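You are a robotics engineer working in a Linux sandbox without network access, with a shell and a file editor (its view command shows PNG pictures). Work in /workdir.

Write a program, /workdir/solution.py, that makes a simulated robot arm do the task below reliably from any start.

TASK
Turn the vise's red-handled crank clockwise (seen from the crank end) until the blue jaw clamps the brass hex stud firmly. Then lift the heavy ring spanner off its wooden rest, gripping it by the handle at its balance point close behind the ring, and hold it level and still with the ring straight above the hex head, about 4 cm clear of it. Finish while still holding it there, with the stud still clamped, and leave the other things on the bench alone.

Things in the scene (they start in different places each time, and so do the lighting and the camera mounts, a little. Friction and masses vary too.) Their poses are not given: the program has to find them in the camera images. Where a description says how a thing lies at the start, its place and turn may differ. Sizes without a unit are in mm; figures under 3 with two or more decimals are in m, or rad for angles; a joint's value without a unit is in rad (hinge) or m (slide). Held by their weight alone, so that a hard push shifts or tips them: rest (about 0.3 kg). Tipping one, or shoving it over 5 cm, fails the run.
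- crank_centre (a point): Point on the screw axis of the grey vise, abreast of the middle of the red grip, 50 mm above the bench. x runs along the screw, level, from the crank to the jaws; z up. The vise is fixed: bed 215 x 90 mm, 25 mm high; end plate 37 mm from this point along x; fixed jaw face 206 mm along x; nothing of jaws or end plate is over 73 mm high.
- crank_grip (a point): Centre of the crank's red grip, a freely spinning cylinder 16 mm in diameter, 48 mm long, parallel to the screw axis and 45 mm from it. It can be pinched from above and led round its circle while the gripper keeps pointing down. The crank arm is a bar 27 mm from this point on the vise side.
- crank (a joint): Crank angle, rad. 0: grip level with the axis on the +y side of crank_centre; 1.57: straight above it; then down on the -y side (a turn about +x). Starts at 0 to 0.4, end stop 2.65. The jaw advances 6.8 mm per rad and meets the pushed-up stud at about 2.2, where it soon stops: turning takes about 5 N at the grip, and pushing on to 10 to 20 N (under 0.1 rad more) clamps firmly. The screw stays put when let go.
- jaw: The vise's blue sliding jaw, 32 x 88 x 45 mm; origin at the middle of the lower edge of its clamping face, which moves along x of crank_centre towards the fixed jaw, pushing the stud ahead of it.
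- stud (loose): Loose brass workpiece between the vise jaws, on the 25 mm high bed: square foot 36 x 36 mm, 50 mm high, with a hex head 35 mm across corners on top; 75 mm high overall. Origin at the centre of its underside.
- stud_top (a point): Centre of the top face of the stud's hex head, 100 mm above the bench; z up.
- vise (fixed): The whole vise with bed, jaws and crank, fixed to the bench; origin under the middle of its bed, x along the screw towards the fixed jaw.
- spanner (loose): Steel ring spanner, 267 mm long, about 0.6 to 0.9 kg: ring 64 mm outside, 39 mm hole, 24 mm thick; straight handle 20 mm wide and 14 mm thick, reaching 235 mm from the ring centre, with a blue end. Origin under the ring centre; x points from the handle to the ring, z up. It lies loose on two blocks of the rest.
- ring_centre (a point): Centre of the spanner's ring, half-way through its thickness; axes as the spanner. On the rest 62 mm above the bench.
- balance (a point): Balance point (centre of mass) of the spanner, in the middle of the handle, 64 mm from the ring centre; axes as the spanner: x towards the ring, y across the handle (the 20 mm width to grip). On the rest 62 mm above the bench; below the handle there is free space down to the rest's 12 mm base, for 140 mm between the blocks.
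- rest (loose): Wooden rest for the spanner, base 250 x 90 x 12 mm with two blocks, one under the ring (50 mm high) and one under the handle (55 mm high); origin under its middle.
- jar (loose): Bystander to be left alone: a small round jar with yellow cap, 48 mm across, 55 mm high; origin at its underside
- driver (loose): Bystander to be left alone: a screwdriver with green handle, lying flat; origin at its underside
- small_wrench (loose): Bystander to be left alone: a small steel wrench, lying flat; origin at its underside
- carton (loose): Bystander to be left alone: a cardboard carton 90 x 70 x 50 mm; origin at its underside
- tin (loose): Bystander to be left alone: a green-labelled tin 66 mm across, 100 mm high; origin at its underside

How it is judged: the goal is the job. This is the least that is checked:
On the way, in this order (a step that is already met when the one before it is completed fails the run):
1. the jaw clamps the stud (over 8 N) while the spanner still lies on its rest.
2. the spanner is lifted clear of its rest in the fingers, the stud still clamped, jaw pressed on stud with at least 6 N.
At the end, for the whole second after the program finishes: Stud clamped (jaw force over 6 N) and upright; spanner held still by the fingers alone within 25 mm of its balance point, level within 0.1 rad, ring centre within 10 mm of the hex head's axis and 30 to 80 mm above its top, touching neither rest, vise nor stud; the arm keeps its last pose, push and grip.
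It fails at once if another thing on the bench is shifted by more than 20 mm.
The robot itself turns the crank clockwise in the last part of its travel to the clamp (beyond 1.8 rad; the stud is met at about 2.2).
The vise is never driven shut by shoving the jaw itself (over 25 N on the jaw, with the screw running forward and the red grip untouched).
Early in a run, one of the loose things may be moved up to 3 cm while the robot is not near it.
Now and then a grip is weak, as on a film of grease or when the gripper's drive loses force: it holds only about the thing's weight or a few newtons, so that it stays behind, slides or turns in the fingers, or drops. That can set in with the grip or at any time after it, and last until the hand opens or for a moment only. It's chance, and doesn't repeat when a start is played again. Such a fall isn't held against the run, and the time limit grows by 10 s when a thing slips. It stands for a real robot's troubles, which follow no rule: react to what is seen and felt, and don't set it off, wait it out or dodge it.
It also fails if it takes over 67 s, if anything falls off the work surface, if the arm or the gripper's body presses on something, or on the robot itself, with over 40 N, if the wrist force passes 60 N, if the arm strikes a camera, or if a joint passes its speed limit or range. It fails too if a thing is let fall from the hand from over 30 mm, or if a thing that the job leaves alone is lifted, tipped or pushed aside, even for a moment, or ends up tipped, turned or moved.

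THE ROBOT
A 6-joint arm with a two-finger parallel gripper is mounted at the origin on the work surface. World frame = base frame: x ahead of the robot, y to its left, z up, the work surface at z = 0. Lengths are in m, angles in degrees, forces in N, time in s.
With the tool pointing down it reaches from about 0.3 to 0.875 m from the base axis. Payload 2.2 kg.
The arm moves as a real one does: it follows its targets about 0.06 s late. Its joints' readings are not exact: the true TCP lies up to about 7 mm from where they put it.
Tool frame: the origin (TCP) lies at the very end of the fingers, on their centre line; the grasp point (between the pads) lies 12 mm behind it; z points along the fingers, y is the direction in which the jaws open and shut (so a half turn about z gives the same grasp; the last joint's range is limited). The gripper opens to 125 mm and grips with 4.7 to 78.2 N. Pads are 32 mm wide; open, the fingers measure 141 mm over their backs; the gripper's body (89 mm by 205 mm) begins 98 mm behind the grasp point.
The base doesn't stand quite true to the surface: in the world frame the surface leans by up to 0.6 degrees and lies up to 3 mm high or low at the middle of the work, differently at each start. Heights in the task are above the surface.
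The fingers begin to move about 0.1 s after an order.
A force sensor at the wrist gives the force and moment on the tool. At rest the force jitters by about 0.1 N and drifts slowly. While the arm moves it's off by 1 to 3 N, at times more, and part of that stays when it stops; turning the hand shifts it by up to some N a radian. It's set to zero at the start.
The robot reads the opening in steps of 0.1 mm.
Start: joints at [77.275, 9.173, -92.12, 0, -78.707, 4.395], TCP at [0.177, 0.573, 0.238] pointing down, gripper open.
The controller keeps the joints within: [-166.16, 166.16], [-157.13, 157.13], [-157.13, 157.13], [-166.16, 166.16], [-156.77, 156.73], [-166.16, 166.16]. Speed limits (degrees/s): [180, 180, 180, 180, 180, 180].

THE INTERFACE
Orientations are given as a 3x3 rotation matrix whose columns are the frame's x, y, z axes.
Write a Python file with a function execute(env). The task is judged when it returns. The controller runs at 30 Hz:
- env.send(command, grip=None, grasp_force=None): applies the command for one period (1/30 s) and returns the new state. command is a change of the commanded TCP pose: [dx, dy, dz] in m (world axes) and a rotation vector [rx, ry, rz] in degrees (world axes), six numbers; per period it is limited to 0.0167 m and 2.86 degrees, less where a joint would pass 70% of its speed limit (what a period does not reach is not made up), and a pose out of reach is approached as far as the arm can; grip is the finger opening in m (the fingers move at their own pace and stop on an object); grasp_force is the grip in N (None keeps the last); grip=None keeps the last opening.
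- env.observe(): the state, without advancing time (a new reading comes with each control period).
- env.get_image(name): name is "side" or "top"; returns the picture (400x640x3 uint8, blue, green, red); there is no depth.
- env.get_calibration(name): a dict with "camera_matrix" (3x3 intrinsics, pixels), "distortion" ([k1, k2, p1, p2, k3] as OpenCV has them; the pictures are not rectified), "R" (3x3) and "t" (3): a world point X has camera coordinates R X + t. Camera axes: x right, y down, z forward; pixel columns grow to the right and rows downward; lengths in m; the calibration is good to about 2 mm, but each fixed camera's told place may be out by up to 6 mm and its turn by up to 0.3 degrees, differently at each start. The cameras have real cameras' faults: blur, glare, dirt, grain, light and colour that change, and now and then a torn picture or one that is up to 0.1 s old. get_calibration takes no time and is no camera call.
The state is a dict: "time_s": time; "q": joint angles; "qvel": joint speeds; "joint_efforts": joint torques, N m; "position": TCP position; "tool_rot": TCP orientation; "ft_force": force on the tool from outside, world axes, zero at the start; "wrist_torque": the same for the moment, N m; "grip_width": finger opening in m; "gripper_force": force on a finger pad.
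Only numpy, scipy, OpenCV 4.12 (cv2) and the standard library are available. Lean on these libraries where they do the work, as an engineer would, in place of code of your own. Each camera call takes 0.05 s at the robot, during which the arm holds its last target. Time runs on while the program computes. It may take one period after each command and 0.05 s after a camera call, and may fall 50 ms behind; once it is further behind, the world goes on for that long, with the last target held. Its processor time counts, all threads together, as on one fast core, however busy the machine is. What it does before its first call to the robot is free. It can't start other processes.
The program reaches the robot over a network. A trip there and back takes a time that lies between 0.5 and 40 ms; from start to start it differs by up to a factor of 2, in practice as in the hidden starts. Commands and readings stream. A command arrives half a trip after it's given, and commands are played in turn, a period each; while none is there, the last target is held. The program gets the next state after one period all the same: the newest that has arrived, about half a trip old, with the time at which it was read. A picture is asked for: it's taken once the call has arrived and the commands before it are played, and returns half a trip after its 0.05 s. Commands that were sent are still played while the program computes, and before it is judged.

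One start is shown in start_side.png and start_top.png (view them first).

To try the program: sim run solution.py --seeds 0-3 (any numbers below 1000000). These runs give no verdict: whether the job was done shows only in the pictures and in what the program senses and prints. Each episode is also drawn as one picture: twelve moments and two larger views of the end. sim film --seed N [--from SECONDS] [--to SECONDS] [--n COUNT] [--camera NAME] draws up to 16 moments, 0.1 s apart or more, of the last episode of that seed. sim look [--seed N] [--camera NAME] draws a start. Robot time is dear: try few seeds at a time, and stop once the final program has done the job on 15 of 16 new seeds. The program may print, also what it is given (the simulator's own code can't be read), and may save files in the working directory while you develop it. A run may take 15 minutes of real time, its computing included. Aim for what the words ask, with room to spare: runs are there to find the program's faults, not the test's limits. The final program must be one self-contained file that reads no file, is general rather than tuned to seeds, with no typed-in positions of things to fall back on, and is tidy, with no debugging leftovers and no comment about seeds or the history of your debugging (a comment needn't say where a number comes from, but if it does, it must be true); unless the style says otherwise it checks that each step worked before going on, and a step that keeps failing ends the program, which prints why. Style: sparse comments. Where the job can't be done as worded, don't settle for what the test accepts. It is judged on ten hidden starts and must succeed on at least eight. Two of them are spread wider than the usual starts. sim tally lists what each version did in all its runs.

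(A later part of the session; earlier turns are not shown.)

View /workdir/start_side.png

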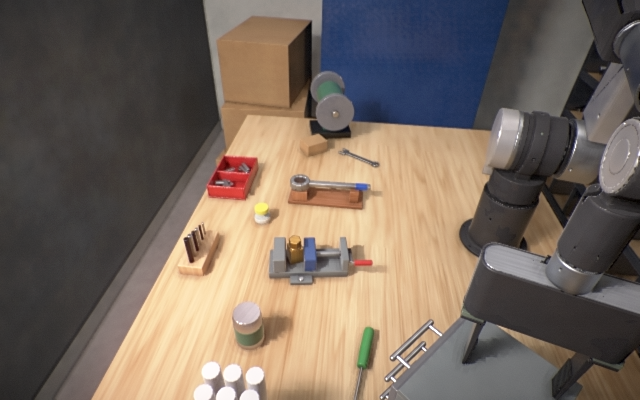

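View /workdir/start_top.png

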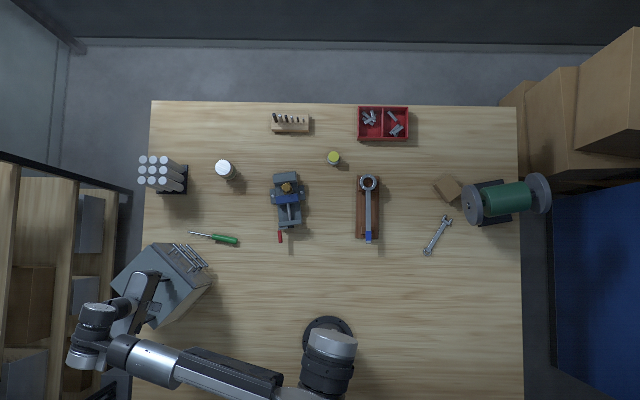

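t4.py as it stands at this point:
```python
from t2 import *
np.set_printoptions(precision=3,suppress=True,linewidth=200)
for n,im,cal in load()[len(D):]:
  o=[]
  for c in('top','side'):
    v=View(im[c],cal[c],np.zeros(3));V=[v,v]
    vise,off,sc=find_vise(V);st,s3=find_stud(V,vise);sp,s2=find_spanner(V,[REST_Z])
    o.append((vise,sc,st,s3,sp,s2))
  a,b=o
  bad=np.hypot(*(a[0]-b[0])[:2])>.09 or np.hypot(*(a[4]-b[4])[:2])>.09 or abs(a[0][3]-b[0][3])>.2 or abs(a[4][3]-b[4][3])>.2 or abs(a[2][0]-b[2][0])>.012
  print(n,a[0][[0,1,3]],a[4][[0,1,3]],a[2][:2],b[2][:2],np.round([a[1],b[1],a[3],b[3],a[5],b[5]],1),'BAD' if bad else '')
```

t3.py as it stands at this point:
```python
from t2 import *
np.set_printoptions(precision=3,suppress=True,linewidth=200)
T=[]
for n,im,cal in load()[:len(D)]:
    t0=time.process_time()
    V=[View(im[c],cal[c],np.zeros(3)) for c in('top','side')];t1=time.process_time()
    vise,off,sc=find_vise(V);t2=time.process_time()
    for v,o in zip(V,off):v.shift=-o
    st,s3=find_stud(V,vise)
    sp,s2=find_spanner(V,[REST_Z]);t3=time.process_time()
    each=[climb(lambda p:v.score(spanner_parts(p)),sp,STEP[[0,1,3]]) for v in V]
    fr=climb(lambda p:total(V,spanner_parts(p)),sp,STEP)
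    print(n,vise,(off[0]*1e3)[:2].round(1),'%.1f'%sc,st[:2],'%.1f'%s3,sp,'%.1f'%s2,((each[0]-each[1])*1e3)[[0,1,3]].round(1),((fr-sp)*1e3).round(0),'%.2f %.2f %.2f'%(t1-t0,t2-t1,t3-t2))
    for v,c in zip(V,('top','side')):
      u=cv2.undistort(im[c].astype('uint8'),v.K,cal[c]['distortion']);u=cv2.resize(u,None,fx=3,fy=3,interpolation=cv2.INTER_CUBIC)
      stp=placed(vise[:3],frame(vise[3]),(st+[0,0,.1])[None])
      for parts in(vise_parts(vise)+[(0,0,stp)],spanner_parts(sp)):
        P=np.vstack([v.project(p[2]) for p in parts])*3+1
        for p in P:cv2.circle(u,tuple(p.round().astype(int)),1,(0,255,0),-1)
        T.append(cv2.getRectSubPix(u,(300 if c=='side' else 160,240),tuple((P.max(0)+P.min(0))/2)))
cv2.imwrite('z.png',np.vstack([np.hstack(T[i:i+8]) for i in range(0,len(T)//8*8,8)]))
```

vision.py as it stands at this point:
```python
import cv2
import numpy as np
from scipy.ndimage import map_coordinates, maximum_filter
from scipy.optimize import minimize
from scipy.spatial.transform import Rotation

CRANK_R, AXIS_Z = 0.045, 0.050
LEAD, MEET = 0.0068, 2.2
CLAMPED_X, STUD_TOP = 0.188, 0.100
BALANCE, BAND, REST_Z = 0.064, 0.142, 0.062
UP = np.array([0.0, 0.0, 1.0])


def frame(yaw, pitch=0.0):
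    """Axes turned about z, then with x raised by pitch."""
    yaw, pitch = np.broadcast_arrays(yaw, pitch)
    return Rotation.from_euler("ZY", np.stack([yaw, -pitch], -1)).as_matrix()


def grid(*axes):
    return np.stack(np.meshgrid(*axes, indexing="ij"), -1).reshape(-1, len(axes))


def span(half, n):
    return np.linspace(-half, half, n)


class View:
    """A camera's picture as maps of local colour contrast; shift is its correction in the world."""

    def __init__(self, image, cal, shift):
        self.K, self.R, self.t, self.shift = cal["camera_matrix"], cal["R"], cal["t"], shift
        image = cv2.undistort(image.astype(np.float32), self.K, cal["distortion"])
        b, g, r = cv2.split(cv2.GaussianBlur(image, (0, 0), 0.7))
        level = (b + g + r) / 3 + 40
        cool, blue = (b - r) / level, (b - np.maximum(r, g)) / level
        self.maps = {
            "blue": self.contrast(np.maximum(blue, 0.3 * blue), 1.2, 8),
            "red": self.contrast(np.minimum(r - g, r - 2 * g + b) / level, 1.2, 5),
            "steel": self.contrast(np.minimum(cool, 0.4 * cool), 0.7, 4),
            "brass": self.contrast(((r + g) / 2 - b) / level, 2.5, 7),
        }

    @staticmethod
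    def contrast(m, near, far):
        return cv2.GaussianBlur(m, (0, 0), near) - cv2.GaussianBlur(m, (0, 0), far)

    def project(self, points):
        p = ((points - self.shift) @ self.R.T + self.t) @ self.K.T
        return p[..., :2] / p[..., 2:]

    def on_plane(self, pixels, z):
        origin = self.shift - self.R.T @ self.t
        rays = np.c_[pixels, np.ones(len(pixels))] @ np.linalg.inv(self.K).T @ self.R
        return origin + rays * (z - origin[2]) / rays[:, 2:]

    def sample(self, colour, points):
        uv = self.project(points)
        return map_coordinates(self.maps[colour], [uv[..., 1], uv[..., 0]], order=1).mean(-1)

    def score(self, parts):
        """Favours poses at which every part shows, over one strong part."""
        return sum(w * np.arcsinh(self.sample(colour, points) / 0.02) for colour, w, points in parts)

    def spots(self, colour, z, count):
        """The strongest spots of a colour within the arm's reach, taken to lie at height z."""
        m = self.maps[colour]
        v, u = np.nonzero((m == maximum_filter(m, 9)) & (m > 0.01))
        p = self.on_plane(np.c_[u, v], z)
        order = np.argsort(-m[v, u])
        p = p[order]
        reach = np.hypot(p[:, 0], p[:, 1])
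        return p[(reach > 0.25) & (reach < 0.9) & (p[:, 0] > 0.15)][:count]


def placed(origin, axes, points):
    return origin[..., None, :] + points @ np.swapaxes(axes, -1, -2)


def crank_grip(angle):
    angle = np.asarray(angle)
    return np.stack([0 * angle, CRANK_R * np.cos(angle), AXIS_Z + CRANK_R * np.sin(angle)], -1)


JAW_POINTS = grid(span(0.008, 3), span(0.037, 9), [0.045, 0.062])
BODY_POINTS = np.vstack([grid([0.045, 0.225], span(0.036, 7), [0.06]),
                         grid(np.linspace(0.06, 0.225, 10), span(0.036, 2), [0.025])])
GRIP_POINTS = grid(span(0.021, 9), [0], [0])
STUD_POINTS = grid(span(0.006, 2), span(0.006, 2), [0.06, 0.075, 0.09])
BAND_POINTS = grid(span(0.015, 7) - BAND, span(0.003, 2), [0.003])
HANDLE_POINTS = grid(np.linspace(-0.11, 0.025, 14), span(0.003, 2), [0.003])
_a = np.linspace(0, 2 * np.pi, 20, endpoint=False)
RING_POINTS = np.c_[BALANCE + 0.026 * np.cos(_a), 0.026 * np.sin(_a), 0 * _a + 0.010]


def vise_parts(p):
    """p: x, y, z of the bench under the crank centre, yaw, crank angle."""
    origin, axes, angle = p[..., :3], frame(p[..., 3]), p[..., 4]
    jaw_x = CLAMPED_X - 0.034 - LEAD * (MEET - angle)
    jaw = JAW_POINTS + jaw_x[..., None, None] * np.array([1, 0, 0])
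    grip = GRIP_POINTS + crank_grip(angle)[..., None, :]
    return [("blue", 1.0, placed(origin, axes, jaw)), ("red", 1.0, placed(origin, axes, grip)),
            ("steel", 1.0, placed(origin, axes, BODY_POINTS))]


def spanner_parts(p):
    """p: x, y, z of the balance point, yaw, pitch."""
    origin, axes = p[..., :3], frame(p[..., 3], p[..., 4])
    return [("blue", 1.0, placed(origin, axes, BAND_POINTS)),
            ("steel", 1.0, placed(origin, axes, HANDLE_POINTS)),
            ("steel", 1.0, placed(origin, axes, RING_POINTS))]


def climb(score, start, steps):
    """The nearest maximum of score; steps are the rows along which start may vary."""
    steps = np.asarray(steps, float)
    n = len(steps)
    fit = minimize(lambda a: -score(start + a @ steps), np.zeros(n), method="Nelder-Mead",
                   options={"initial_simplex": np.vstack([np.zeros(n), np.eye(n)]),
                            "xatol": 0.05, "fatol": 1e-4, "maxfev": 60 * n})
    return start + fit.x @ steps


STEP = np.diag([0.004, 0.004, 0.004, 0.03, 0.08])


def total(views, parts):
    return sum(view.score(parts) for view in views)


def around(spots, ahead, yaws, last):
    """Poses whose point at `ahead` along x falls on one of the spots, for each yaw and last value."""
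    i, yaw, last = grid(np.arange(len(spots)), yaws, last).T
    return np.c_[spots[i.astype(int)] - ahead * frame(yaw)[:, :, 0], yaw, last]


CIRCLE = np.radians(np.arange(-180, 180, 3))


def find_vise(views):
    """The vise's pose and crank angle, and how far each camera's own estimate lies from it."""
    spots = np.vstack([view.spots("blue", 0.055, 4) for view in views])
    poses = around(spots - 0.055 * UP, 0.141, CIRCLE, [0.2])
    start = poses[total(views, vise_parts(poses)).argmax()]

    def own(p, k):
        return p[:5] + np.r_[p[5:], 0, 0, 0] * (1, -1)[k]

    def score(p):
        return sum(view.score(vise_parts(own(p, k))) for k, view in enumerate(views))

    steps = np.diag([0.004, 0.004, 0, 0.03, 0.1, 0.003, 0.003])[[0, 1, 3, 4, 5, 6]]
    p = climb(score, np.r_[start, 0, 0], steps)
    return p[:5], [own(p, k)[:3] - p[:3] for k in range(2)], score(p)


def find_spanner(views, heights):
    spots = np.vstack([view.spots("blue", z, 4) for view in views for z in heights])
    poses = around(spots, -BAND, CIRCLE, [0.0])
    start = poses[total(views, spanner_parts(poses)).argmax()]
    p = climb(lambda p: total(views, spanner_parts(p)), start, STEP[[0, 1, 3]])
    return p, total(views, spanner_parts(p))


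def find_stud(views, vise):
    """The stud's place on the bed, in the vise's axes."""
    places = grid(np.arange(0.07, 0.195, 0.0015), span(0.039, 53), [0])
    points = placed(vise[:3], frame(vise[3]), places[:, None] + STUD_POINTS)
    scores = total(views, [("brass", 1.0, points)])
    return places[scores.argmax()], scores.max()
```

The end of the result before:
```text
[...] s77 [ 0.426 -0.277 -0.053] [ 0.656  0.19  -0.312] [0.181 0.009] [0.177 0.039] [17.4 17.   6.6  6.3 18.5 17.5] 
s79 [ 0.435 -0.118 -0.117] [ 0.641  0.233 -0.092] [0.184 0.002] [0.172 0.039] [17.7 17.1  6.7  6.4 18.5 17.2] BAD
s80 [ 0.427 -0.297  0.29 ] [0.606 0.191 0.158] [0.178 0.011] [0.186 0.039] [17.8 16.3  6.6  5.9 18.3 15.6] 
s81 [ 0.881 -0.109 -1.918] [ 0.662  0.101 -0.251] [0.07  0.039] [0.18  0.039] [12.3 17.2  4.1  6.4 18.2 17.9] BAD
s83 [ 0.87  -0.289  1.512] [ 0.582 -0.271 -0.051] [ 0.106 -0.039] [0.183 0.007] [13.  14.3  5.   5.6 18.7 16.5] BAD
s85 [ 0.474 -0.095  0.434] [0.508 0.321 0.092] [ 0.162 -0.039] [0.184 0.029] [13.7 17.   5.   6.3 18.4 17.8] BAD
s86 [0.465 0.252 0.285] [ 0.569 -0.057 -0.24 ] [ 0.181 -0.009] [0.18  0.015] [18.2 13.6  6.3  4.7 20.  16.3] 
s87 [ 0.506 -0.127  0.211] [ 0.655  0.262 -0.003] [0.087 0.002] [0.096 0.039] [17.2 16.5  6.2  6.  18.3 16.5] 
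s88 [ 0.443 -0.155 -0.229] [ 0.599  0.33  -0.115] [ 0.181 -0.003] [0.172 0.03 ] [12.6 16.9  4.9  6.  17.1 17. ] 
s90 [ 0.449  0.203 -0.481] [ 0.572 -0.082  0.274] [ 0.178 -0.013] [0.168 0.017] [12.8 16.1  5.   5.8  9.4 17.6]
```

```bash
cd /workdir; python3 - <<'E'
s=open('vision.py').read()
s=s.replace('0 * _a + 0.010','0 * _a + 0.008').replace('span(0.003, 2), [0.003])','span(0.003, 2), [0])')
s=s.replace('''    def spots(self, colour, z, count):''','''    def spots(self, colour, blur, z, count=4):''').replace('''        m = self.maps[colour]
''','''        m = cv2.GaussianBlur(self.maps[colour], (0, 0), blur)
''').replace('(m > 0.01)','(m > 0.004)')
s=s.replace('view.spots("blue", 0.055, 4)','view.spots("blue", 6, 0.055)').replace('view.spots("blue", z, 4)','view.spots("blue", 2, z)')
s=s.replace('''    scores = total(views, [("brass", 1.0, points)])''','''    scores = sum(view.score([("brass", w, points)]) for view, w in zip(views, (1.0, 0.25)))''')
open('vision.py','w').write(s)
E
python3 t4.py | awk '{print}' | grep BAD | cut -c1-170; python3 t3.py
```

```bash
cd /workdir; cat > exp1_tail.py <<'E'

import pickle
DT=1/30
DOWN=np.diag([1.,-1,-1])
class Arm:
    def __init__(s,env):
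        s.env=env;s.state=env.observe();s.pos=np.array(s.state['position']);s.rot=np.array(s.state['tool_rot']);s.log=[];s.tag=''
    def step(s,pos=None,rot=None,grip=None,force=None):
        pos=s.pos if pos is None else pos;rot=s.rot if rot is None else rot
        turn=Rotation.from_matrix(rot@s.rot.T).as_rotvec(degrees=True)
        s.state=s.env.send(np.r_[pos-s.pos,turn],grip,force);s.pos,s.rot=np.array(pos),rot
        s.log.append((s.tag,s.pos,s.state))
    def wait(s,t,**k):
        for _ in range(round(t/DT)):s.step(**k)
    def move(s,pos,rot=None,speed=.4):
        p0,r0=s.pos,s.rot;rot=r0 if rot is None else rot
        rv=Rotation.from_matrix(rot@r0.T).as_rotvec();d=np.linalg.norm(pos-p0)
        T=max(1.57*d/speed,1.57*np.linalg.norm(rv)/1.3,np.sqrt(5*d/1.5),.1);n=int(np.ceil(T/DT))
        for u in (1-np.cos(np.pi*np.arange(1,n+1)/n))/2:s.step(p0+u*(pos-p0),Rotation.from_rotvec(u*rv).as_matrix()@r0)
    def touch(s,d,dist,v=.012):
        s.wait(.3);f0=s.state['ft_force'].copy()
        for i in range(int(dist/v/DT)):
            s.step(s.pos+d*v*DT)
            if -(s.state['ft_force']-f0)@d>5:break
        s.wait(.3)
        return s.state['position']
def execute(env):
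    a=Arm(env);np.set_printoptions(precision=4,suppress=True)
    V=[View(np.median([env.get_image(c) for i in range(3)],0),env.get_calibration(c),np.zeros(3)) for c in('top','side')]
    vise,off,sc=find_vise(V);print(vise,off,sc,env.observe()['time_s'])
    o,A=vise[:3],frame(vise[3]);W=lambda *p:o+A@np.array(p)
    try:
        a.tag='up';a.move(a.pos+.06*UP);a.step(grip=0,force=20)
        a.tag='go';a.move(W(.045,-.025,.2),A@DOWN);a.move(W(.045,-.025,.088));a.wait(.3);print('err',a.pos-a.state['position'])
        a.tag='z';p=a.touch(-UP,.035);print('z',A.T@(p-o),A.T@(a.pos-o));z=p[2]
        a.tag='m';a.move(W(.045,-.025,z+.008));a.move(W(.005,-.025,z+.008));a.move(W(.005,-.025,z-.007))
        a.tag='x';p=a.touch(A[:,0],.035);loc=A.T@(p-o);print('x',loc,A.T@(a.pos-o))
        o=o+A@[loc[0]-.021,0,z-.070]
        a.tag='m';a.move(W(.01,-.025,.063));a.move(W(0,-.02,.1));a.step(grip=.05)
        g=crank_grip(vise[4]);a.move(W(0,g[1],.1));a.move(W(0,g[1],g[2]-.014));a.wait(.3)
        a.tag='close';a.step(grip=0,force=10);a.wait(1.0)
        f0=a.log[-32][2]['ft_force'];print('w',a.state['grip_width'],A.T@(a.state['ft_force']-f0))
        a.tag='centre'
        for i in range(30):a.step(a.pos+A[:,1]*(A[:,1]@(a.state['ft_force']-f0))*.0006*DT)
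        a.step(force=45);a.wait(.3)
        th=vise[4];c=a.pos-A@(crank_grip(th)-[0,0,AXIS_Z]);a.tag='crank'
        for i in range(250):
            er=A@[0,np.cos(th),np.sin(th)];et=A@[0,-np.sin(th),np.cos(th)];F=a.state['ft_force']-f0
            ft=-F@et
            if ft>16 or th>2.6:break
            th+=DT*np.clip((19-ft)*.045,0,.6 if th<1.85 else .25)
            c=c+(er*(F@er)+A[:,0]*(F@A[:,0]))*.0004*DT
            a.step(c+CRANK_R*(A@[0,np.cos(th),np.sin(th)]))
        print('th',th,ft);a.tag='hold';a.wait(.5);a.tag='open';a.step(grip=.05);a.wait(.7)
        a.tag='m';a.move(a.pos+.09*UP);a.move(W(.188,0,.13));a.step(grip=0,force=10);a.wait(.7);a.move(W(.188,0,.112))
        a.tag='sz';p=a.touch(-UP,.03);print('stud z',A.T@(p-o))
        a.tag='m';a.move(W(.188,0,.12));a.step(grip=.065);a.move(W(.188,0,.121),frame(vise[3]+np.pi/2)@DOWN);a.move(W(.188,0,.084));a.wait(.3)
        f0=a.state['ft_force'];a.tag='pinch';a.step(grip=0,force=8);a.wait(.8)
        for i in range(40):a.step(a.pos+A[:,0]*(A[:,0]@(a.state['ft_force']-f0))*.0008*DT)
        print('stud x',A.T@(a.state['position']-o),a.state['grip_width'])
    finally:
        pickle.dump((a.log,o,A),open('/workdir/log.pkl','wb'))
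E
cat vision.py exp1_tail.py > exp1.py; sim run exp1.py --seeds 2
cat > showlog.py <<'E'
import pickle,numpy as np,sys
np.set_printoptions(precision=2,suppress=True,linewidth=200,floatmode='fixed')
L,o,A=pickle.load(open('log.pkl','rb'))
for i,(tag,c,s) in enumerate(L):
    k={'z':2,'x':2,'close':1,'centre':3,'crank':4,'hold':3,'open':2,'pinch':3,'go':8}.get(tag)
    if k and i%k==0:print(tag,'%.2f'%s['time_s'],A.T@(c-o)*1e3,A.T@(s['position']-o)*1e3,A.T@s['ft_force'],A.T@s['wrist_torque'],'%.1f %.1f'%(s['grip_width']*1e3,s['gripper_force']))
E
python3 showlog.py
```

```text
s21 [ 0.457  0.186 -0.611] [ 0.586 -0.227 -0.3  ] [ 0.184 -0.01 ] [0.172 0.007] [17.7 16.   4.1  3.7 18.7 16.5] BAD
s37 [ 0.423 -0.195  0.56 ] [ 0.574  0.289 -0.334] [0.18  0.011] [0.192 0.039] [17.3 17.   4.1  4.  18.6 17.8] BAD
s51 [ 0.48  -0.188  0.293] [0.637 0.301 0.094] [0.18  0.011] [0.192 0.039] [17.3 17.1  4.1  4.1 19.2 17.7] BAD
s53 [ 0.48  -0.177  0.184] [0.656 0.136 0.176] [0.183 0.   ] [0.183 0.032] [17.1 14.2  4.   3.5 18.8 10.2] BAD
s61 [ 0.49  -0.183  0.406] [0.638 0.19  0.243] [0.091 0.007] [0.103 0.039] [16.8 17.1  3.9  3.8 16.4 17.6] BAD
s66 [ 0.47  -0.199 -0.488] [ 0.684  0.216 -0.105] [0.184 0.009] [0.169 0.036] [17.  16.9  4.1  3.9 18.7 18. ] BAD
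s73 [ 0.423 -0.27  -0.325] [ 0.641  0.199 -0.232] [ 0.184 -0.003] [0.171 0.032] [17.2 16.5  3.9  3.6 17.8 17.1] BAD
s79 [ 0.435 -0.118 -0.114] [ 0.642  0.234 -0.092] [0.184 0.002] [0.172 0.039] [17.7 17.1  4.2  4.  18.5 17.3] BAD
0 [ 0.489 -0.139  0.     0.096  0.16 ] [-1.8  5.5] 17.4 [0.177 0.009] 4.1 [ 0.637  0.176  0.062 -0.096  0.   ] 17.8 [  0.2  -0.4 -23. ] [  0.  -0.  -1. -10. -28.] 0.04 0.06 0.03
1 [ 0.478 -0.139 -0.     0.12   0.223] [ 0.8 -0.9] 17.5 [0.178 0.   ] 4.0 [ 0.628  0.121  0.062 -0.263  0.   ] 17.9 [-1.6 -1.7 13.6] [ 0. -1. -2.  0.  6.] 0.04 0.06 0.03
2 [ 0.451  0.272 -0.     0.031  0.271] [ 0.7 -1.7] 16.7 [0.181 0.003] 4.0 [ 0.603 -0.172  0.062 -0.268  0.   ] 17.6 [-1.3 -8.4  7.2] [ 1. -4. -7. -2. -4.] 0.04 0.05 0.03
3 [ 0.44   0.179 -0.     0.364  0.207] [2.7 3.6] 16.5 [ 0.18  -0.006] 4.0 [ 0.602 -0.214  0.062 -0.109  0.   ] 17.3 [ -1.1   1.1 -12.2] [ 0.  1.  1. -5. -9.] 0.04 0.06 0.03
4 [ 0.44  -0.116 -0.     0.255  0.213] [ 2.7 -5.3] 16.6 [0.181 0.003] 4.1 [0.661 0.205 0.062 0.282 0.   ] 17.4 [  3.5  -3.5 -27.6] [  1.  -2.  -4. -13. -25.] 0.04 0.06 0.03
5 [ 0.44   0.281 -0.     0.082  0.089] [-6.3  2. ] 15.6 [ 0.096 -0.01 ] 3.7 [ 0.558 -0.283  0.062 -0.24   0.   ] 15.4 [ 0.1 -0.7  4.2] [ 0. -0. -1. -1. -1.] 0.04 0.06 0.03
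6 [ 0.412 -0.278  0.    -0.123  0.34 ] [-2.5  5.9] 15.8 [ 0.184 -0.003] 3.8 [ 0.607  0.266  0.062 -0.285  0.   ] 16.5 [ 4.6 -6.9 26.3] [ 1. -2. -7. -3. 18.] 0.04 0.05 0.03
7 [ 0.427 -0.196  0.     0.356  0.207] [-1.   4.4] 16.4 [0.184 0.009] 3.9 [0.654 0.075 0.062 0.122 0.   ] 16.7 [-4.2  0.2 16.5] [-0.  0.  0.  8. 17.] 0.04 0.05 0.03
8 [ 0.482  0.196 -0.     0.078  0.054] [2.1 0.1] 15.9 [0.183 0.005] 3.9 [ 0.612 -0.131  0.062 -0.117  0.   ] 16.2 [-1.  -2.   4.3] [ 0. -1. -2.  2. -1.] 0.04 0.06 0.03
9 [ 0.479 -0.205  0.     0.248  0.028] [-3.5  3.8] 16.9 [ 0.183 -0.002] 4.0 [0.634 0.138 0.062 0.259 0.   ] 16.7 [-0.5 -1.7  8.1] [ 0. -1. -1.  2.  9.] 0.03 0.07 0.03
```

```text
seed 2: ran (28.12 s, 0.07 s of it while the program computed)
  peaks (forces smoothed over 0.04 s; joint_speed as a share of its limit): {'wrist_N': 36.57, 'joint_speed': 0.41}
  printed:
    [ 0.4507  0.2721 -0.      0.0302  0.271 ] [array([ 0.0007, -0.0017,  0.    ]), array([-0.0007,  0.0017,  0.    ])] 16.67322 0.3917
    err [0.0072 0.0025 0.0069]
    z [ 0.0394 -0.0264  0.0671] [ 0.045  -0.025   0.0712]
    x [ 0.008  -0.0251  0.0584] [ 0.0126 -0.025   0.0601]
    w 0.015808 [ 0.3858 -6.5697  0.0193]
    th 2.3639692050434333 16.30194446127283
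    stud z [0.1871 0.0001 0.0998]
    stud x [ 0.1879 -0.0004  0.0819] 0.034319999999999996
seed 2 drawn, picture: /workdir/pics/film_19_2.png
1 run
go 0.96 [-250.85  308.47  301.01] [-253.70  306.55  294.72] [ -1.51   2.52 -28.25] [-0.16 -1.38 -0.09] 125.0 0.0
go 1.23 [-227.27  283.01  293.51] [-239.61  288.56  288.71] [ -3.02   2.37 -28.93] [-0.13 -1.31 -0.09] 63.4 0.0
go 1.49 [-176.94  228.66  277.53] [-194.62  239.88  275.11] [ -1.30   2.40 -29.74] [-0.15 -1.35 -0.09] 2.2 0.0
go 1.76 [-110.20  156.60  256.32] [-130.65  170.78  255.35] [ -1.28   1.22 -29.43] [-0.18 -1.39 -0.10] 0.4 0.0
go 2.02 [-40.74  81.59 234.26] [-60.84  95.39 233.46] [ -2.40   2.83 -29.76] [-0.25 -1.39 -0.11] 0.4 0.0
go 2.29 [ 17.19  19.04 215.86] [ -0.07  28.74 213.20] [ -0.70   1.68 -29.98] [-0.27 -1.43 -0.10] 0.4 0.0
go 2.56 [ 51.70 -18.22 204.89] [ 39.71 -14.99 199.19] [ -1.23   1.32 -29.00] [-0.30 -1.49 -0.10] 0.4 0.0
go 2.83 [ 57.98 -25.00 196.15] [ 51.67 -26.54 195.05] [ -3.30   1.54 -28.77] [-0.27 -1.30 -0.10] 0.4 0.0
go 3.09 [ 57.98 -25.00 133.15] [ 53.10 -25.95 145.25] [ -1.53   2.33 -28.86] [-0.23 -1.40 -0.10] 0.4 0.0
go 3.36 [ 57.98 -25.00  90.90] [ 49.63 -27.92  85.79] [ -1.87   1.77 -31.06] [-0.21 -1.41 -0.09] 0.4 0.0
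go 3.62 [ 57.98 -25.00  90.90] [ 50.28 -27.52  83.67] [ -2.11   1.63 -29.87] [-0.23 -1.38 -0.10] 0.4 0.0
z 3.69 [ 57.98 -25.00  90.90] [ 51.02 -27.16  84.38] [ -1.53   2.03 -28.42] [-0.20 -1.45 -0.09] 0.4 0.0
z 3.76 [ 57.98 -25.00  90.90] [ 50.68 -27.29  84.10] [ -2.06   2.21 -29.13] [-0.22 -1.40 -0.11] 0.4 0.0
z 3.83 [ 57.98 -25.00  90.90] [ 50.53 -27.42  83.94] [ -2.01   1.96 -29.36] [-0.23 -1.39 -0.10] 0.4 0.0
z 3.89 [ 57.98 -25.00  90.90] [ 50.95 -27.16  84.35] [ -1.58   2.31 -28.68] [-0.22 -1.43 -0.09] 0.4 0.0
z 3.96 [ 57.98 -25.00  90.90] [ 50.62 -27.35  84.04] [ -1.86   2.02 -29.34] [-0.22 -1.39 -0.10] 0.4 0.0
z 4.03 [ 57.98 -25.00  90.10] [ 50.63 -27.34  84.05] [ -1.86   1.92 -29.46] [-0.23 -1.38 -0.10] 0.4 0.0
z 4.09 [ 57.98 -25.00  89.30] [ 51.28 -26.98  84.24] [ -1.50   1.99 -28.93] [-0.21 -1.42 -0.09] 0.4 0.0
z 4.16 [ 57.98 -25.00  88.50] [ 51.58 -26.80  83.89] [ -2.17   2.08 -28.95] [-0.22 -1.38 -0.09] 0.4 0.0
z 4.22 [ 57.98 -25.00  87.70] [ 51.84 -26.65  83.35] [ -1.87   2.10 -29.11] [-0.21 -1.41 -0.09] 0.4 0.0
z 4.29 [ 57.98 -25.00  86.90] [ 52.11 -26.51  82.75] [ -1.61   2.22 -29.04] [-0.19 -1.41 -0.10] 0.4 0.0
z 4.36 [ 57.98 -25.00  86.10] [ 52.00 -26.56  81.89] [ -1.95   1.99 -29.21] [-0.21 -1.40 -0.10] 0.4 0.0
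z 4.42 [ 57.98 -25.00  85.30] [ 51.94 -26.61  81.04] [ -1.95   2.02 -29.03] [-0.20 -1.40 -0.11] 0.4 0.0
z 4.49 [ 57.98 -25.00  84.50] [ 51.95 -26.59  80.26] [ -1.86   2.35 -28.86] [-0.23 -1.38 -0.11] 0.4 0.0
z 4.56 [ 57.98 -25.00  83.70] [ 51.96 -26.60  79.47] [ -1.71   2.15 -29.03] [-0.23 -1.40 -0.09] 0.4 0.0
z 4.62 [ 57.98 -25.00  82.90] [ 51.95 -26.59  78.67] [ -1.80   2.00 -28.94] [-0.22 -1.40 -0.10] 0.4 0.0
z 4.69 [ 57.98 -25.00  82.10] [ 51.95 -26.60  77.87] [ -1.76   1.97 -28.80] [-0.22 -1.40 -0.10] 0.4 0.0
z 4.76 [ 57.98 -25.00  81.30] [ 51.94 -26.60  77.07] [ -1.69   2.07 -29.04] [-0.21 -1.40 -0.10] 0.4 0.0
z 4.83 [ 57.98 -25.00  80.50] [ 51.95 -26.60  76.28] [ -1.69   2.22 -29.22] [-0.22 -1.41 -0.10] 0.4 0.0
z 4.89 [ 57.98 -25.00  79.70] [ 51.94 -26.61  75.48] [ -1.73   1.85 -29.05] [-0.21 -1.39 -0.09] 0.4 0.0
z 4.96 [ 57.98 -25.00  78.90] [ 51.94 -26.61  74.68] [ -1.97   2.01 -29.23] [-0.20 -1.40 -0.11] 0.4 0.0
z 5.03 [ 57.98 -25.00  78.10] [ 51.94 -26.61  73.89] [ -1.78   1.99 -29.20] [-0.23 -1.41 -0.11] 0.4 0.0
z 5.09 [ 57.98 -25.00  77.30] [ 51.93 -26.61  73.09] [ -1.74   2.00 -29.26] [-0.22 -1.38 -0.11] 0.4 0.0
z 5.16 [ 57.98 -25.00  76.50] [ 51.93 -26.62  72.29] [ -1.98   1.96 -29.07] [-0.22 -1.41 -0.11] 0.4 0.0
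z 5.22 [ 57.98 -25.00  75.70] [ 51.93 -26.62  71.50] [ -1.88   2.05 -29.16] [-0.21 -1.41 -0.11] 0.4 0.0
z 5.29 [ 57.98 -25.00  74.90] [ 51.92 -26.62  70.70] [ -1.91   2.17 -29.15] [-0.21 -1.39 -0.10] 0.4 0.0
z 5.36 [ 57.98 -25.00  74.10] [ 51.92 -26.63  69.93] [ -2.32   2.37 -23.89] [-0.09 -1.32 -0.10] 0.4 3.5
z 5.42 [ 57.98 -25.00  74.10] [ 52.18 -26.50  69.96] [ -3.60   1.75 -23.84] [-0.23 -1.23 -0.10] 0.4 2.6
z 5.49 [ 57.98 -25.00  74.10] [ 52.20 -26.49  69.95] [ -3.15   1.68 -24.51] [-0.30 -1.05 -0.08] 0.4 2.2
z 5.56 [ 57.98 -25.00  74.10] [ 52.21 -26.49  69.95] [ -4.21   1.87 -23.41] [-0.30 -0.81 -0.10] 0.4 2.7
z 5.62 [ 57.98 -25.00  74.10] [ 52.22 -26.49  69.96] [ -4.67   1.54 -24.78] [-0.34 -0.70 -0.10] 0.4 2.1
x 6.42 [ 17.98 -25.00  63.00] [ 17.19 -25.54  62.85] [ -1.76   1.50 -31.30] [-0.26 -1.37 -0.10] 0.4 0.0
x 6.49 [ 17.98 -25.00  63.00] [ 15.72 -26.24  60.78] [ -2.96   1.64 -30.38] [-0.27 -1.28 -0.11] 0.4 0.0
x 6.56 [ 17.98 -25.00  63.00] [ 17.35 -25.39  61.95] [ -0.78   2.19 -28.46] [-0.19 -1.47 -0.10] 0.4 0.0
x 6.62 [ 17.98 -25.00  63.00] [ 16.91 -25.57  61.43] [ -2.00   1.83 -29.30] [-0.20 -1.38 -0.09] 0.4 0.0
x 6.69 [ 17.98 -25.00  63.00] [ 16.52 -25.84  61.10] [ -2.28   1.76 -30.12] [-0.25 -1.34 -0.10] 0.4 0.0
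x 6.76 [ 18.78 -25.00  63.00] [ 17.44 -25.29  61.86] [ -1.01   2.39 -28.55] [-0.18 -1.46 -0.11] 0.4 0.0
x 6.83 [ 19.58 -25.00  63.00] [ 17.00 -25.50  61.38] [ -2.11   1.86 -29.28] [-0.25 -1.31 -0.09] 0.4 0.0
x 6.89 [ 20.38 -25.00  63.00] [ 17.65 -25.42  61.24] [ -1.76   1.99 -28.99] [-0.24 -1.36 -0.10] 0.4 0.0
x 6.96 [ 21.18 -25.00  63.00] [ 18.69 -25.21  61.38] [ -1.70   2.25 -29.05] [-0.21 -1.40 -0.11] 0.4 0.0
x 7.03 [ 21.98 -25.00  63.00] [ 19.52 -25.16  61.36] [ -1.85   2.22 -29.21] [-0.22 -1.39 -0.09] 0.4 0.0
x 7.09 [ 22.78 -25.00  63.00] [ 20.37 -25.12  61.34] [ -1.97   2.01 -29.19] [-0.22 -1.39 -0.10] 0.4 0.0
x 7.16 [ 23.58 -25.00  63.00] [ 20.91 -25.11  61.31] [ -3.48   2.10 -28.23] [-0.17 -1.07 -0.11] 0.4 0.5
x 7.22 [ 24.38 -25.00  63.00] [ 20.96 -25.13  61.27] [ -5.70   2.53 -26.47] [-0.07 -0.56 -0.07] 0.4 1.6
x 7.29 [ 25.18 -25.00  63.00] [ 20.98 -25.14  61.27] [ -7.12   2.91 -24.77] [ 0.03 -0.13 -0.06] 0.4 2.5
x 7.36 [ 25.58 -25.00  63.00] [ 21.00 -25.14  61.28] [ -8.68   3.26 -23.29] [ 0.09  0.24 -0.06] 0.4 3.3
x 7.42 [ 25.58 -25.00  63.00] [ 21.00 -25.14  61.29] [ -9.11   3.25 -22.66] [ 0.12  0.35 -0.03] 0.4 3.5
x 7.49 [ 25.58 -25.00  63.00] [ 21.00 -25.14  61.29] [ -8.92   3.18 -22.86] [ 0.08  0.31 -0.04] 0.4 3.4
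x 7.56 [ 25.58 -25.00  63.00] [ 21.00 -25.14  61.29] [ -8.94   3.14 -22.86] [ 0.10  0.30 -0.04] 0.4 3.4
x 7.62 [ 25.58 -25.00  63.00] [ 21.00 -25.14  61.29] [ -9.02   3.29 -22.88] [ 0.09  0.31 -0.06] 0.4 3.5
close 9.49 [ 0.00 43.36 48.04] [-1.26 43.00 46.16] [ -1.54   2.14 -28.72] [-0.21 -1.43 -0.10] 50.0 0.0
close 9.53 [ 0.00 43.36 48.04] [-1.21 43.08 46.21] [ -1.58   2.28 -28.83] [-0.17 -1.43 -0.10] 50.0 0.0
close 9.56 [ 0.00 43.36 48.04] [-1.51 42.85 45.97] [ -1.69   1.97 -29.13] [-0.21 -1.37 -0.11] 50.0 0.0
close 9.59 [ 0.00 43.36 48.04] [-1.79 42.59 45.74] [ -2.29   1.59 -29.56] [-0.25 -1.35 -0.09] 46.9 0.0
close 9.62 [ 0.00 43.36 48.04] [-1.74 42.63 45.75] [ -2.21   1.75 -29.34] [-0.23 -1.37 -0.08] 40.7 0.0
close 9.66 [ 0.00 43.36 48.04] [-1.48 42.85 45.98] [ -1.51   2.05 -29.02] [-0.20 -1.41 -0.10] 33.0 0.0
close 9.69 [ 0.00 43.36 48.04] [-1.31 43.00 46.16] [ -1.52   2.25 -28.78] [-0.20 -1.40 -0.10] 24.4 0.0
close 9.72 [ 0.00 43.36 48.04] [-1.40 39.76 46.20] [ -0.60 -12.79 -27.04] [-3.79 -2.49  0.06] 15.7 9.9
close 9.76 [ 0.00 43.36 48.04] [-1.38 39.74 45.74] [ -3.87  -2.06 -26.72] [-0.95 -1.18  0.23] 15.9 10.0
close 9.79 [ 0.00 43.36 48.04] [-1.30 39.87 45.91] [ -0.35  -6.65 -29.98] [-2.58 -1.82  0.08] 15.8 10.0
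close 9.82 [ 0.00 43.36 48.04] [-1.37 39.77 45.81] [ -1.00  -4.46 -28.38] [-1.68 -1.73  0.13] 15.9 10.0
close 9.86 [ 0.00 43.36 48.04] [-1.25 39.84 45.92] [ -1.87  -3.82 -30.03] [-1.70 -1.24  0.10] 15.8 10.0
close 9.89 [ 0.00 43.36 48.04] [-1.34 39.81 45.78] [ -0.95  -4.63 -27.30] [-1.92 -1.71  0.11] 15.8 10.0
close 9.93 [ 0.00 43.36 48.04] [-1.29 39.82 45.93] [ -1.03  -4.75 -31.01] [-1.89 -1.56  0.10] 15.8 10.0
close 9.96 [ 0.00 43.36 48.04] [-1.31 39.81 45.80] [ -1.66  -3.98 -27.56] [-1.67 -1.44  0.12] 15.8 10.0
close 9.99 [ 0.00 43.36 48.04] [-1.30 39.83 45.88] [ -1.06  -4.57 -29.39] [-1.94 -1.59  0.11] 15.8 10.0
close 10.03 [ 0.00 43.36 48.04] [-1.31 39.81 45.85] [ -1.13  -4.20 -29.04] [-1.80 -1.61  0.11] 15.8 10.0
close 10.06 [ 0.00 43.36 48.04] [-1.29 39.82 45.85] [ -1.36  -4.27 -28.50] [-1.78 -1.46  0.12] 15.8 10.0
close 10.09 [ 0.00 43.36 48.04] [-1.31 39.82 45.85] [ -1.08  -4.49 -29.00] [-1.84 -1.59  0.10] 15.8 10.0
close 10.12 [ 0.00 43.36 48.04] [-1.31 39.82 45.86] [ -1.09  -4.52 -29.04] [-1.84 -1.60  0.10] 15.8 10.0
close 10.16 [ 0.00 43.36 48.04] [-1.30 39.82 45.85] [ -1.30  -4.23 -28.80] [-1.80 -1.51  0.10] 15.8 10.0
close 10.19 [ 0.00 43.36 48.04] [-1.31 39.82 45.85] [ -1.21  -4.44 -28.99] [-1.82 -1.56  0.13] 15.8 10.0
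close 10.22 [ 0.00 43.36 48.04] [-1.30 39.82 45.85] [ -1.09  -4.45 -29.10] [-1.86 -1.56  0.11] 15.8 10.0
close 10.26 [ 0.00 43.36 48.04] [-1.30 39.82 45.85] [ -1.27  -4.37 -28.75] [-1.82 -1.52  0.11] 15.8 10.0
close 10.29 [ 0.00 43.36 48.04] [-1.30 39.82 45.86] [ -1.17  -4.43 -29.23] [-1.82 -1.55  0.13] 15.8 10.0
close 10.32 [ 0.00 43.36 48.04] [-1.31 39.82 45.85] [ -1.11  -4.44 -29.01] [-1.82 -1.55  0.10] 15.8 10.0
close 10.36 [ 0.00 43.36 48.04] [-1.30 39.82 45.85] [ -1.14  -4.41 -29.02] [-1.83 -1.54  0.12] 15.8 10.0
close 10.39 [ 0.00 43.36 48.04] [-1.30 39.82 45.85] [ -1.16  -4.31 -28.93] [-1.81 -1.55  0.11] 15.8 10.0
close 10.43 [ 0.00 43.36 48.04] [-1.30 39.82 45.85] [ -1.20  -4.38 -29.02] [-1.83 -1.56  0.11] 15.8 10.0
close 10.46 [ 0.00 43.36 48.04] [-1.30 39.82 45.85] [ -1.21  -4.37 -28.90] [-1.82 -1.56  0.11] 15.8 10.0
close 10.49 [ 0.00 43.36 48.04] [-1.30 39.82 45.85] [ -1.23  -4.47 -29.10] [-1.83 -1.54  0.11] 15.8 10.0
centre 10.53 [ 0.00 43.23 48.04] [-1.30 39.82 45.85] [ -1.18  -4.36 -29.09] [-1.84 -1.56  0.12] 15.8 10.0
centre 10.62 [ 0.00 42.84 48.04] [-1.30 39.82 45.86] [ -1.30  -4.02 -29.14] [-1.77 -1.50  0.11] 15.8 10.0
centre 10.72 [ 0.00 42.50 48.04] [-1.31 39.79 45.88] [ -1.47  -2.80 -29.91] [-1.45 -1.46  0.12] 15.8 10.0
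centre 10.82 [ 0.00 42.22 48.04] [-1.32 39.77 45.89] [ -1.51  -1.99 -30.41] [-1.24 -1.42  0.11] 15.8 10.0
centre 10.93 [ 0.00 41.98 48.04] [-1.33 39.76 45.90] [ -1.33  -1.60 -30.66] [-1.13 -1.49  0.13] 15.8 10.0
centre 11.03 [ 0.00 41.77 48.04] [-1.34 39.75 45.91] [ -1.24  -1.00 -30.96] [-0.99 -1.50  0.13] 15.9 10.0
centre 11.12 [ 0.00 41.60 48.04] [-1.34 39.74 45.92] [ -1.13  -0.61 -31.31] [-0.87 -1.55  0.13] 15.9 10.0
centre 11.22 [-0.00 41.44 48.04] [-1.35 39.73 45.93] [ -0.98  -0.26 -31.59] [-0.79 -1.55  0.13] 15.9 10.0
centre 11.32 [ 0.00 41.31 48.04] [-1.35 39.73 45.93] [ -1.27  -0.06 -31.50] [-0.76 -1.52  0.14] 15.9 10.0
centre 11.43 [-0.00 41.18 48.04] [-1.35 39.73 45.93] [ -1.30   0.17 -31.63] [-0.70 -1.50  0.14] 15.9 10.0
centre 11.53 [-0.00 41.10 48.04] [-1.32 39.73 45.92] [ -1.20   0.37 -31.84] [-0.62 -1.49  0.25] 15.5 45.0
centre 11.62 [-0.00 41.10 48.04] [-1.32 39.73 45.93] [ -1.07   0.50 -31.87] [-0.62 -1.50  0.21] 15.5 45.0
centre 11.72 [-0.00 41.10 48.04] [-1.32 39.73 45.93] [ -1.17   0.40 -31.76] [-0.62 -1.50  0.22] 15.5 45.0
centre 11.82 [-0.00 41.10 48.04] [-1.32 39.73 45.93] [ -1.24   0.43 -31.82] [-0.61 -1.49  0.21] 15.5 45.0
crank 11.89 [ 0.01 40.53 49.75] [-1.32 39.73 45.97] [ -1.00   0.59 -33.59] [-0.60 -1.53  0.22] 15.5 45.0
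crank 12.03 [ 0.06 39.21 52.88] [-1.29 39.06 48.30] [ -0.89   1.31 -36.49] [-0.40 -1.52  0.24] 15.5 45.0
crank 12.16 [ 0.10 37.68 55.83] [-1.26 37.90 51.42] [ -1.06   2.19 -36.67] [-0.26 -1.47  0.24] 15.5 45.0
crank 12.29 [ 0.13 35.92 58.69] [-1.24 36.57 54.33] [ -1.17   2.40 -36.62] [-0.11 -1.44  0.25] 15.5 45.0
crank 12.43 [ 0.15 33.96 61.41] [-1.22 35.01 57.18] [ -1.42   3.33 -36.43] [ 0.02 -1.40  0.25] 15.5 45.0
crank 12.56 [ 0.16 31.78 63.99] [-1.19 33.26 59.89] [ -1.60   3.57 -36.27] [ 0.15 -1.36  0.24] 15.5 45.0
crank 12.69 [ 0.16 29.38 66.43] [-1.17 31.30 62.48] [ -1.81   4.02 -35.85] [ 0.29 -1.32  0.25] 15.5 45.0
crank 12.82 [ 0.15 26.81 68.70] [-1.14 29.13 64.95] [ -1.96   5.01 -35.57] [ 0.43 -1.24  0.26] 15.5 45.0
crank 12.96 [ 0.12 24.14 70.74] [-1.11 26.84 67.21] [ -1.93   5.13 -35.49] [ 0.54 -1.19  0.27] 15.5 45.0
crank 13.09 [ 0.10 21.27 72.61] [-1.08 24.40 69.29] [ -2.29   5.94 -35.03] [ 0.66 -1.14  0.28] 15.5 45.0
crank 13.22 [ 0.06 18.27 74.26] [-1.06 21.81 71.19] [ -2.60   6.33 -34.71] [ 0.79 -1.08  0.27] 15.5 45.0
crank 13.36 [ 0.00 15.22 75.66] [-1.03 19.09 72.89] [ -2.75   6.86 -34.08] [ 0.92 -1.04  0.27] 15.5 45.0
crank 13.49 [-0.06 12.00 76.87] [-1.00 16.30 74.37] [ -3.10   7.38 -33.23] [ 1.05 -0.99  0.29] 15.5 45.0
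crank 13.62 [-0.15  8.71 77.85] [-0.98 13.33 75.67] [ -3.29   7.45 -32.26] [ 1.14 -0.91  0.29] 15.5 45.0
crank 13.76 [-0.24  5.35 78.60] [-0.95 10.25 76.76] [ -3.52   7.86 -31.77] [ 1.20 -0.86  0.28] 15.5 45.0
crank 13.89 [-0.35  1.90 79.12] [-0.93  7.09 77.63] [ -3.88   8.36 -30.49] [ 1.27 -0.79  0.32] 15.5 45.0
crank 14.03 [-0.47 -1.49 79.40] [-0.90  3.82 78.26] [ -4.16   8.31 -29.69] [ 1.31 -0.75  0.30] 15.5 45.0
crank 14.16 [-0.59 -4.92 79.45] [-0.88  0.53 78.65] [ -3.71   8.48 -28.39] [ 1.33 -0.70  0.31] 15.5 45.0
crank 14.29 [-0.72 -8.32 79.26] [-0.87 -2.89 78.80] [ -3.65   8.58 -28.54] [ 1.31 -0.80  0.32] 15.5 45.0
crank 14.43 [ -0.81 -11.70  78.79] [-0.86 -6.38 78.68] [ -2.75   8.21 -28.04] [ 1.30 -1.04  0.32] 15.5 45.0
crank 14.56 [ -0.87 -15.06  78.05] [-0.85 -9.86 78.29] [ -2.96   8.28 -27.42] [ 1.24 -1.05  0.29] 15.5 45.0
crank 14.69 [ -0.94 -17.40  77.41] [ -0.84 -13.20  77.65] [ -2.64   7.43 -26.45] [ 1.11 -1.07  0.30] 15.5 45.0
crank 14.82 [ -1.00 -18.84  76.98] [ -0.83 -14.71  77.27] [ -2.93   7.54 -26.42] [ 1.11 -1.09  0.31] 15.5 45.0
crank 14.96 [ -1.07 -20.26  76.49] [ -0.82 -16.11  76.87] [ -2.97   7.30 -26.05] [ 1.04 -1.10  0.29] 15.5 45.0
crank 15.09 [ -1.14 -21.67  75.97] [ -0.81 -17.53  76.42] [ -2.99   7.51 -25.95] [ 1.04 -1.13  0.31] 15.5 45.0
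crank 15.22 [ -1.20 -23.05  75.39] [ -0.81 -18.94  75.91] [ -2.52   7.24 -25.80] [ 1.01 -1.15  0.28] 15.5 45.0
crank 15.36 [ -1.26 -24.42  74.77] [ -0.80 -20.34  75.35] [ -2.58   7.28 -25.43] [ 0.96 -1.15  0.29] 15.5 45.0
crank 15.49 [ -1.30 -25.76  74.11] [ -0.79 -21.72  74.75] [ -2.51   6.96 -25.19] [ 0.92 -1.18  0.30] 15.5 45.0
crank 15.62 [ -1.35 -27.09  73.41] [ -0.79 -23.09  74.10] [ -2.38   6.75 -25.17] [ 0.90 -1.19  0.28] 15.5 45.0
crank 15.76 [ -1.39 -28.39  72.65] [ -0.78 -24.43  73.41] [ -2.32   6.85 -25.04] [ 0.86 -1.22  0.29] 15.5 45.0
crank 15.89 [ -1.42 -29.66  71.86] [ -0.77 -25.76  72.67] [ -2.19   6.58 -25.02] [ 0.82 -1.22  0.27] 15.5 45.0
crank 16.02 [ -1.45 -30.90  71.02] [ -0.77 -27.06  71.88] [ -2.19   6.25 -24.78] [ 0.79 -1.24  0.28] 15.5 45.0
crank 16.16 [ -1.49 -32.12  70.14] [ -0.76 -28.33  71.05] [ -2.33   6.21 -24.96] [ 0.74 -1.23  0.28] 15.5 45.0
crank 16.29 [ -1.51 -33.30  69.22] [ -0.76 -29.57  70.17] [ -1.95   5.99 -24.77] [ 0.72 -1.25  0.29] 15.5 45.0
crank 16.43 [ -1.55 -34.47  68.28] [ -0.73 -30.23  69.66] [ -3.53   7.66 -21.64] [ 1.08 -0.92  0.31] 15.5 45.0
crank 16.56 [ -1.70 -35.65  67.34] [ -0.68 -30.41  69.50] [ -5.76   9.90 -17.67] [ 1.72 -0.34  0.36] 15.5 45.0
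hold 16.73 [ -1.88 -36.36  66.79] [ -0.66 -30.52  69.37] [ -7.00  11.37 -14.69] [ 2.09 -0.09  0.36] 15.5 45.0
hold 16.82 [ -1.88 -36.36  66.79] [ -0.66 -30.52  69.37] [ -6.99  11.35 -14.94] [ 2.06 -0.10  0.35] 15.5 45.0
hold 16.93 [ -1.88 -36.36  66.79] [ -0.66 -30.52  69.37] [ -6.95  11.36 -14.98] [ 2.06 -0.10  0.37] 15.5 45.0
hold 17.02 [ -1.88 -36.36  66.79] [ -0.66 -30.52  69.37] [ -6.90  11.28 -15.06] [ 2.04 -0.10  0.37] 15.5 45.0
hold 17.12 [ -1.88 -36.36  66.79] [ -0.66 -30.52  69.37] [ -6.83  11.26 -15.12] [ 2.05 -0.11  0.36] 15.5 45.0
open 17.23 [ -1.88 -36.36  66.79] [ -0.66 -30.52  69.36] [ -6.83  11.38 -14.99] [ 2.06 -0.12  0.37] 15.5 45.0
open 17.29 [ -1.88 -36.36  66.79] [ -0.37 -31.55  68.91] [ -0.74   5.68 -26.49] [ 0.31 -1.33  0.01] 18.6 0.8
open 17.36 [ -1.88 -36.36  66.79] [ -2.52 -35.68  66.23] [ -2.13   0.47 -30.67] [-0.46 -1.35 -0.10] 32.6 0.0
open 17.43 [ -1.88 -36.36  66.79] [ -2.58 -35.29  66.32] [ -2.03   2.89 -29.41] [-0.17 -1.37 -0.09] 45.3 0.0
open 17.49 [ -1.88 -36.36  66.79] [ -2.02 -35.43  66.56] [ -0.89   2.06 -28.95] [-0.22 -1.47 -0.09] 48.9 0.0
open 17.56 [ -1.88 -36.36  66.79] [ -2.88 -35.76  65.99] [ -2.32   2.08 -29.75] [-0.25 -1.31 -0.10] 49.7 0.0
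open 17.62 [ -1.88 -36.36  66.79] [ -2.19 -35.51  66.47] [ -1.38   1.98 -28.66] [-0.24 -1.41 -0.09] 49.9 0.0
open 17.69 [ -1.88 -36.36  66.79] [ -2.38 -35.49  66.37] [ -1.81   2.23 -29.11] [-0.20 -1.38 -0.09] 50.0 0.0
open 17.76 [ -1.88 -36.36  66.79] [ -2.67 -35.76  66.11] [ -2.01   1.80 -29.64] [-0.26 -1.34 -0.11] 50.0 0.0
open 17.82 [ -1.88 -36.36  66.79] [ -2.23 -35.43  66.48] [ -1.54   2.48 -28.95] [-0.20 -1.41 -0.10] 50.0 0.0
open 17.89 [ -1.88 -36.36  66.79] [ -2.49 -35.63  66.26] [ -1.94   2.00 -29.41] [-0.25 -1.38 -0.09] 50.0 0.0
pinch 24.73 [188.00  -0.00  84.00] [187.16  -0.26  82.09] [ -1.32   2.23 -28.57] [-0.20 -1.42 -0.10] 65.0 0.0
pinch 24.82 [188.00  -0.00  84.00] [186.37  -0.64  81.21] [ -2.11   2.13 -29.78] [-0.25 -1.31 -0.12] 55.6 0.0
pinch 24.93 [188.00  -0.00  84.00] [187.86  -0.37  81.87] [ -1.10   1.41 -32.57] [-0.65 -2.60 -0.04] 34.3 7.5
pinch 25.02 [188.00  -0.00  84.00] [187.90  -0.38  81.84] [  0.58   1.70 -28.91] [-0.40 -1.93 -0.10] 34.3 8.0
pinch 25.12 [188.00  -0.00  84.00] [187.90  -0.39  81.85] [  0.61   2.02 -29.26] [-0.32 -1.91 -0.08] 34.3 8.0
pinch 25.23 [188.00  -0.00  84.00] [187.90  -0.39  81.85] [  0.39   2.23 -29.39] [-0.21 -1.90 -0.08] 34.3 8.0
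pinch 25.32 [188.00  -0.00  84.00] [187.90  -0.39  81.85] [  0.46   2.23 -29.41] [-0.20 -1.89 -0.07] 34.3 8.0
pinch 25.43 [188.00  -0.00  84.00] [187.90  -0.39  81.85] [  0.41   2.10 -29.32] [-0.24 -1.89 -0.08] 34.3 8.0
pinch 25.52 [188.06   0.00  84.00] [187.90  -0.39  81.85] [  0.51   2.11 -29.30] [-0.25 -1.89 -0.09] 34.3 8.0
pinch 25.62 [188.23  -0.00  84.00] [187.90  -0.39  81.84] [  0.46   2.09 -29.36] [-0.26 -1.90 -0.08] 34.3 8.0
pinch 25.73 [188.41   0.00  84.00] [187.90  -0.39  81.85] [  0.44   2.07 -29.36] [-0.24 -1.90 -0.09] 34.3 8.0
pinch 25.82 [188.57   0.00  84.00] [187.91  -0.39  81.86] [ -0.10   2.33 -30.34] [-0.19 -1.77 -0.07] 34.3 8.0
pinch 25.93 [188.70   0.00  84.00] [187.91  -0.39  81.86] [ -0.16   2.42 -30.72] [-0.16 -1.72 -0.10] 34.3 8.0
pinch 26.02 [188.82   0.00  84.00] [187.91  -0.39  81.86] [ -0.55   2.40 -30.76] [-0.17 -1.65 -0.09] 34.3 8.0
pinch 26.12 [188.90   0.00  84.00] [187.91  -0.39  81.86] [ -1.03   2.28 -30.37] [-0.18 -1.54 -0.09] 34.3 8.0
pinch 26.23 [188.95   0.00  84.00] [187.91  -0.39  81.86] [ -1.29   2.28 -30.09] [-0.20 -1.49 -0.08] 34.3 8.0
pinch 26.32 [188.98   0.00  84.00] [187.91  -0.39  81.85] [ -1.49   2.30 -30.00] [-0.21 -1.43 -0.07] 34.3 8.0
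pinch 26.43 [189.00   0.00  84.00] [187.91  -0.39  81.85] [ -1.58   2.22 -29.94] [-0.21 -1.42 -0.10] 34.3 8.0
pinch 26.52 [189.01   0.00  84.00] [187.91  -0.39  81.86] [ -1.57   2.20 -29.86] [-0.21 -1.41 -0.09] 34.3 8.0
pinch 26.62 [189.02   0.00  84.00] [187.91  -0.39  81.86] [ -1.56   2.18 -29.85] [-0.21 -1.40 -0.08] 34.3 8.0
pinch 26.73 [189.03   0.00  84.00] [187.92  -0.39  81.85] [ -1.78   2.11 -29.91] [-0.20 -1.40 -0.08] 34.3 8.0
pinch 26.82 [189.04   0.00  84.00] [187.92  -0.39  81.85] [ -1.71   2.15 -29.81] [-0.21 -1.39 -0.10] 34.3 8.0
```

View /workdir/pics/film_19_2.png

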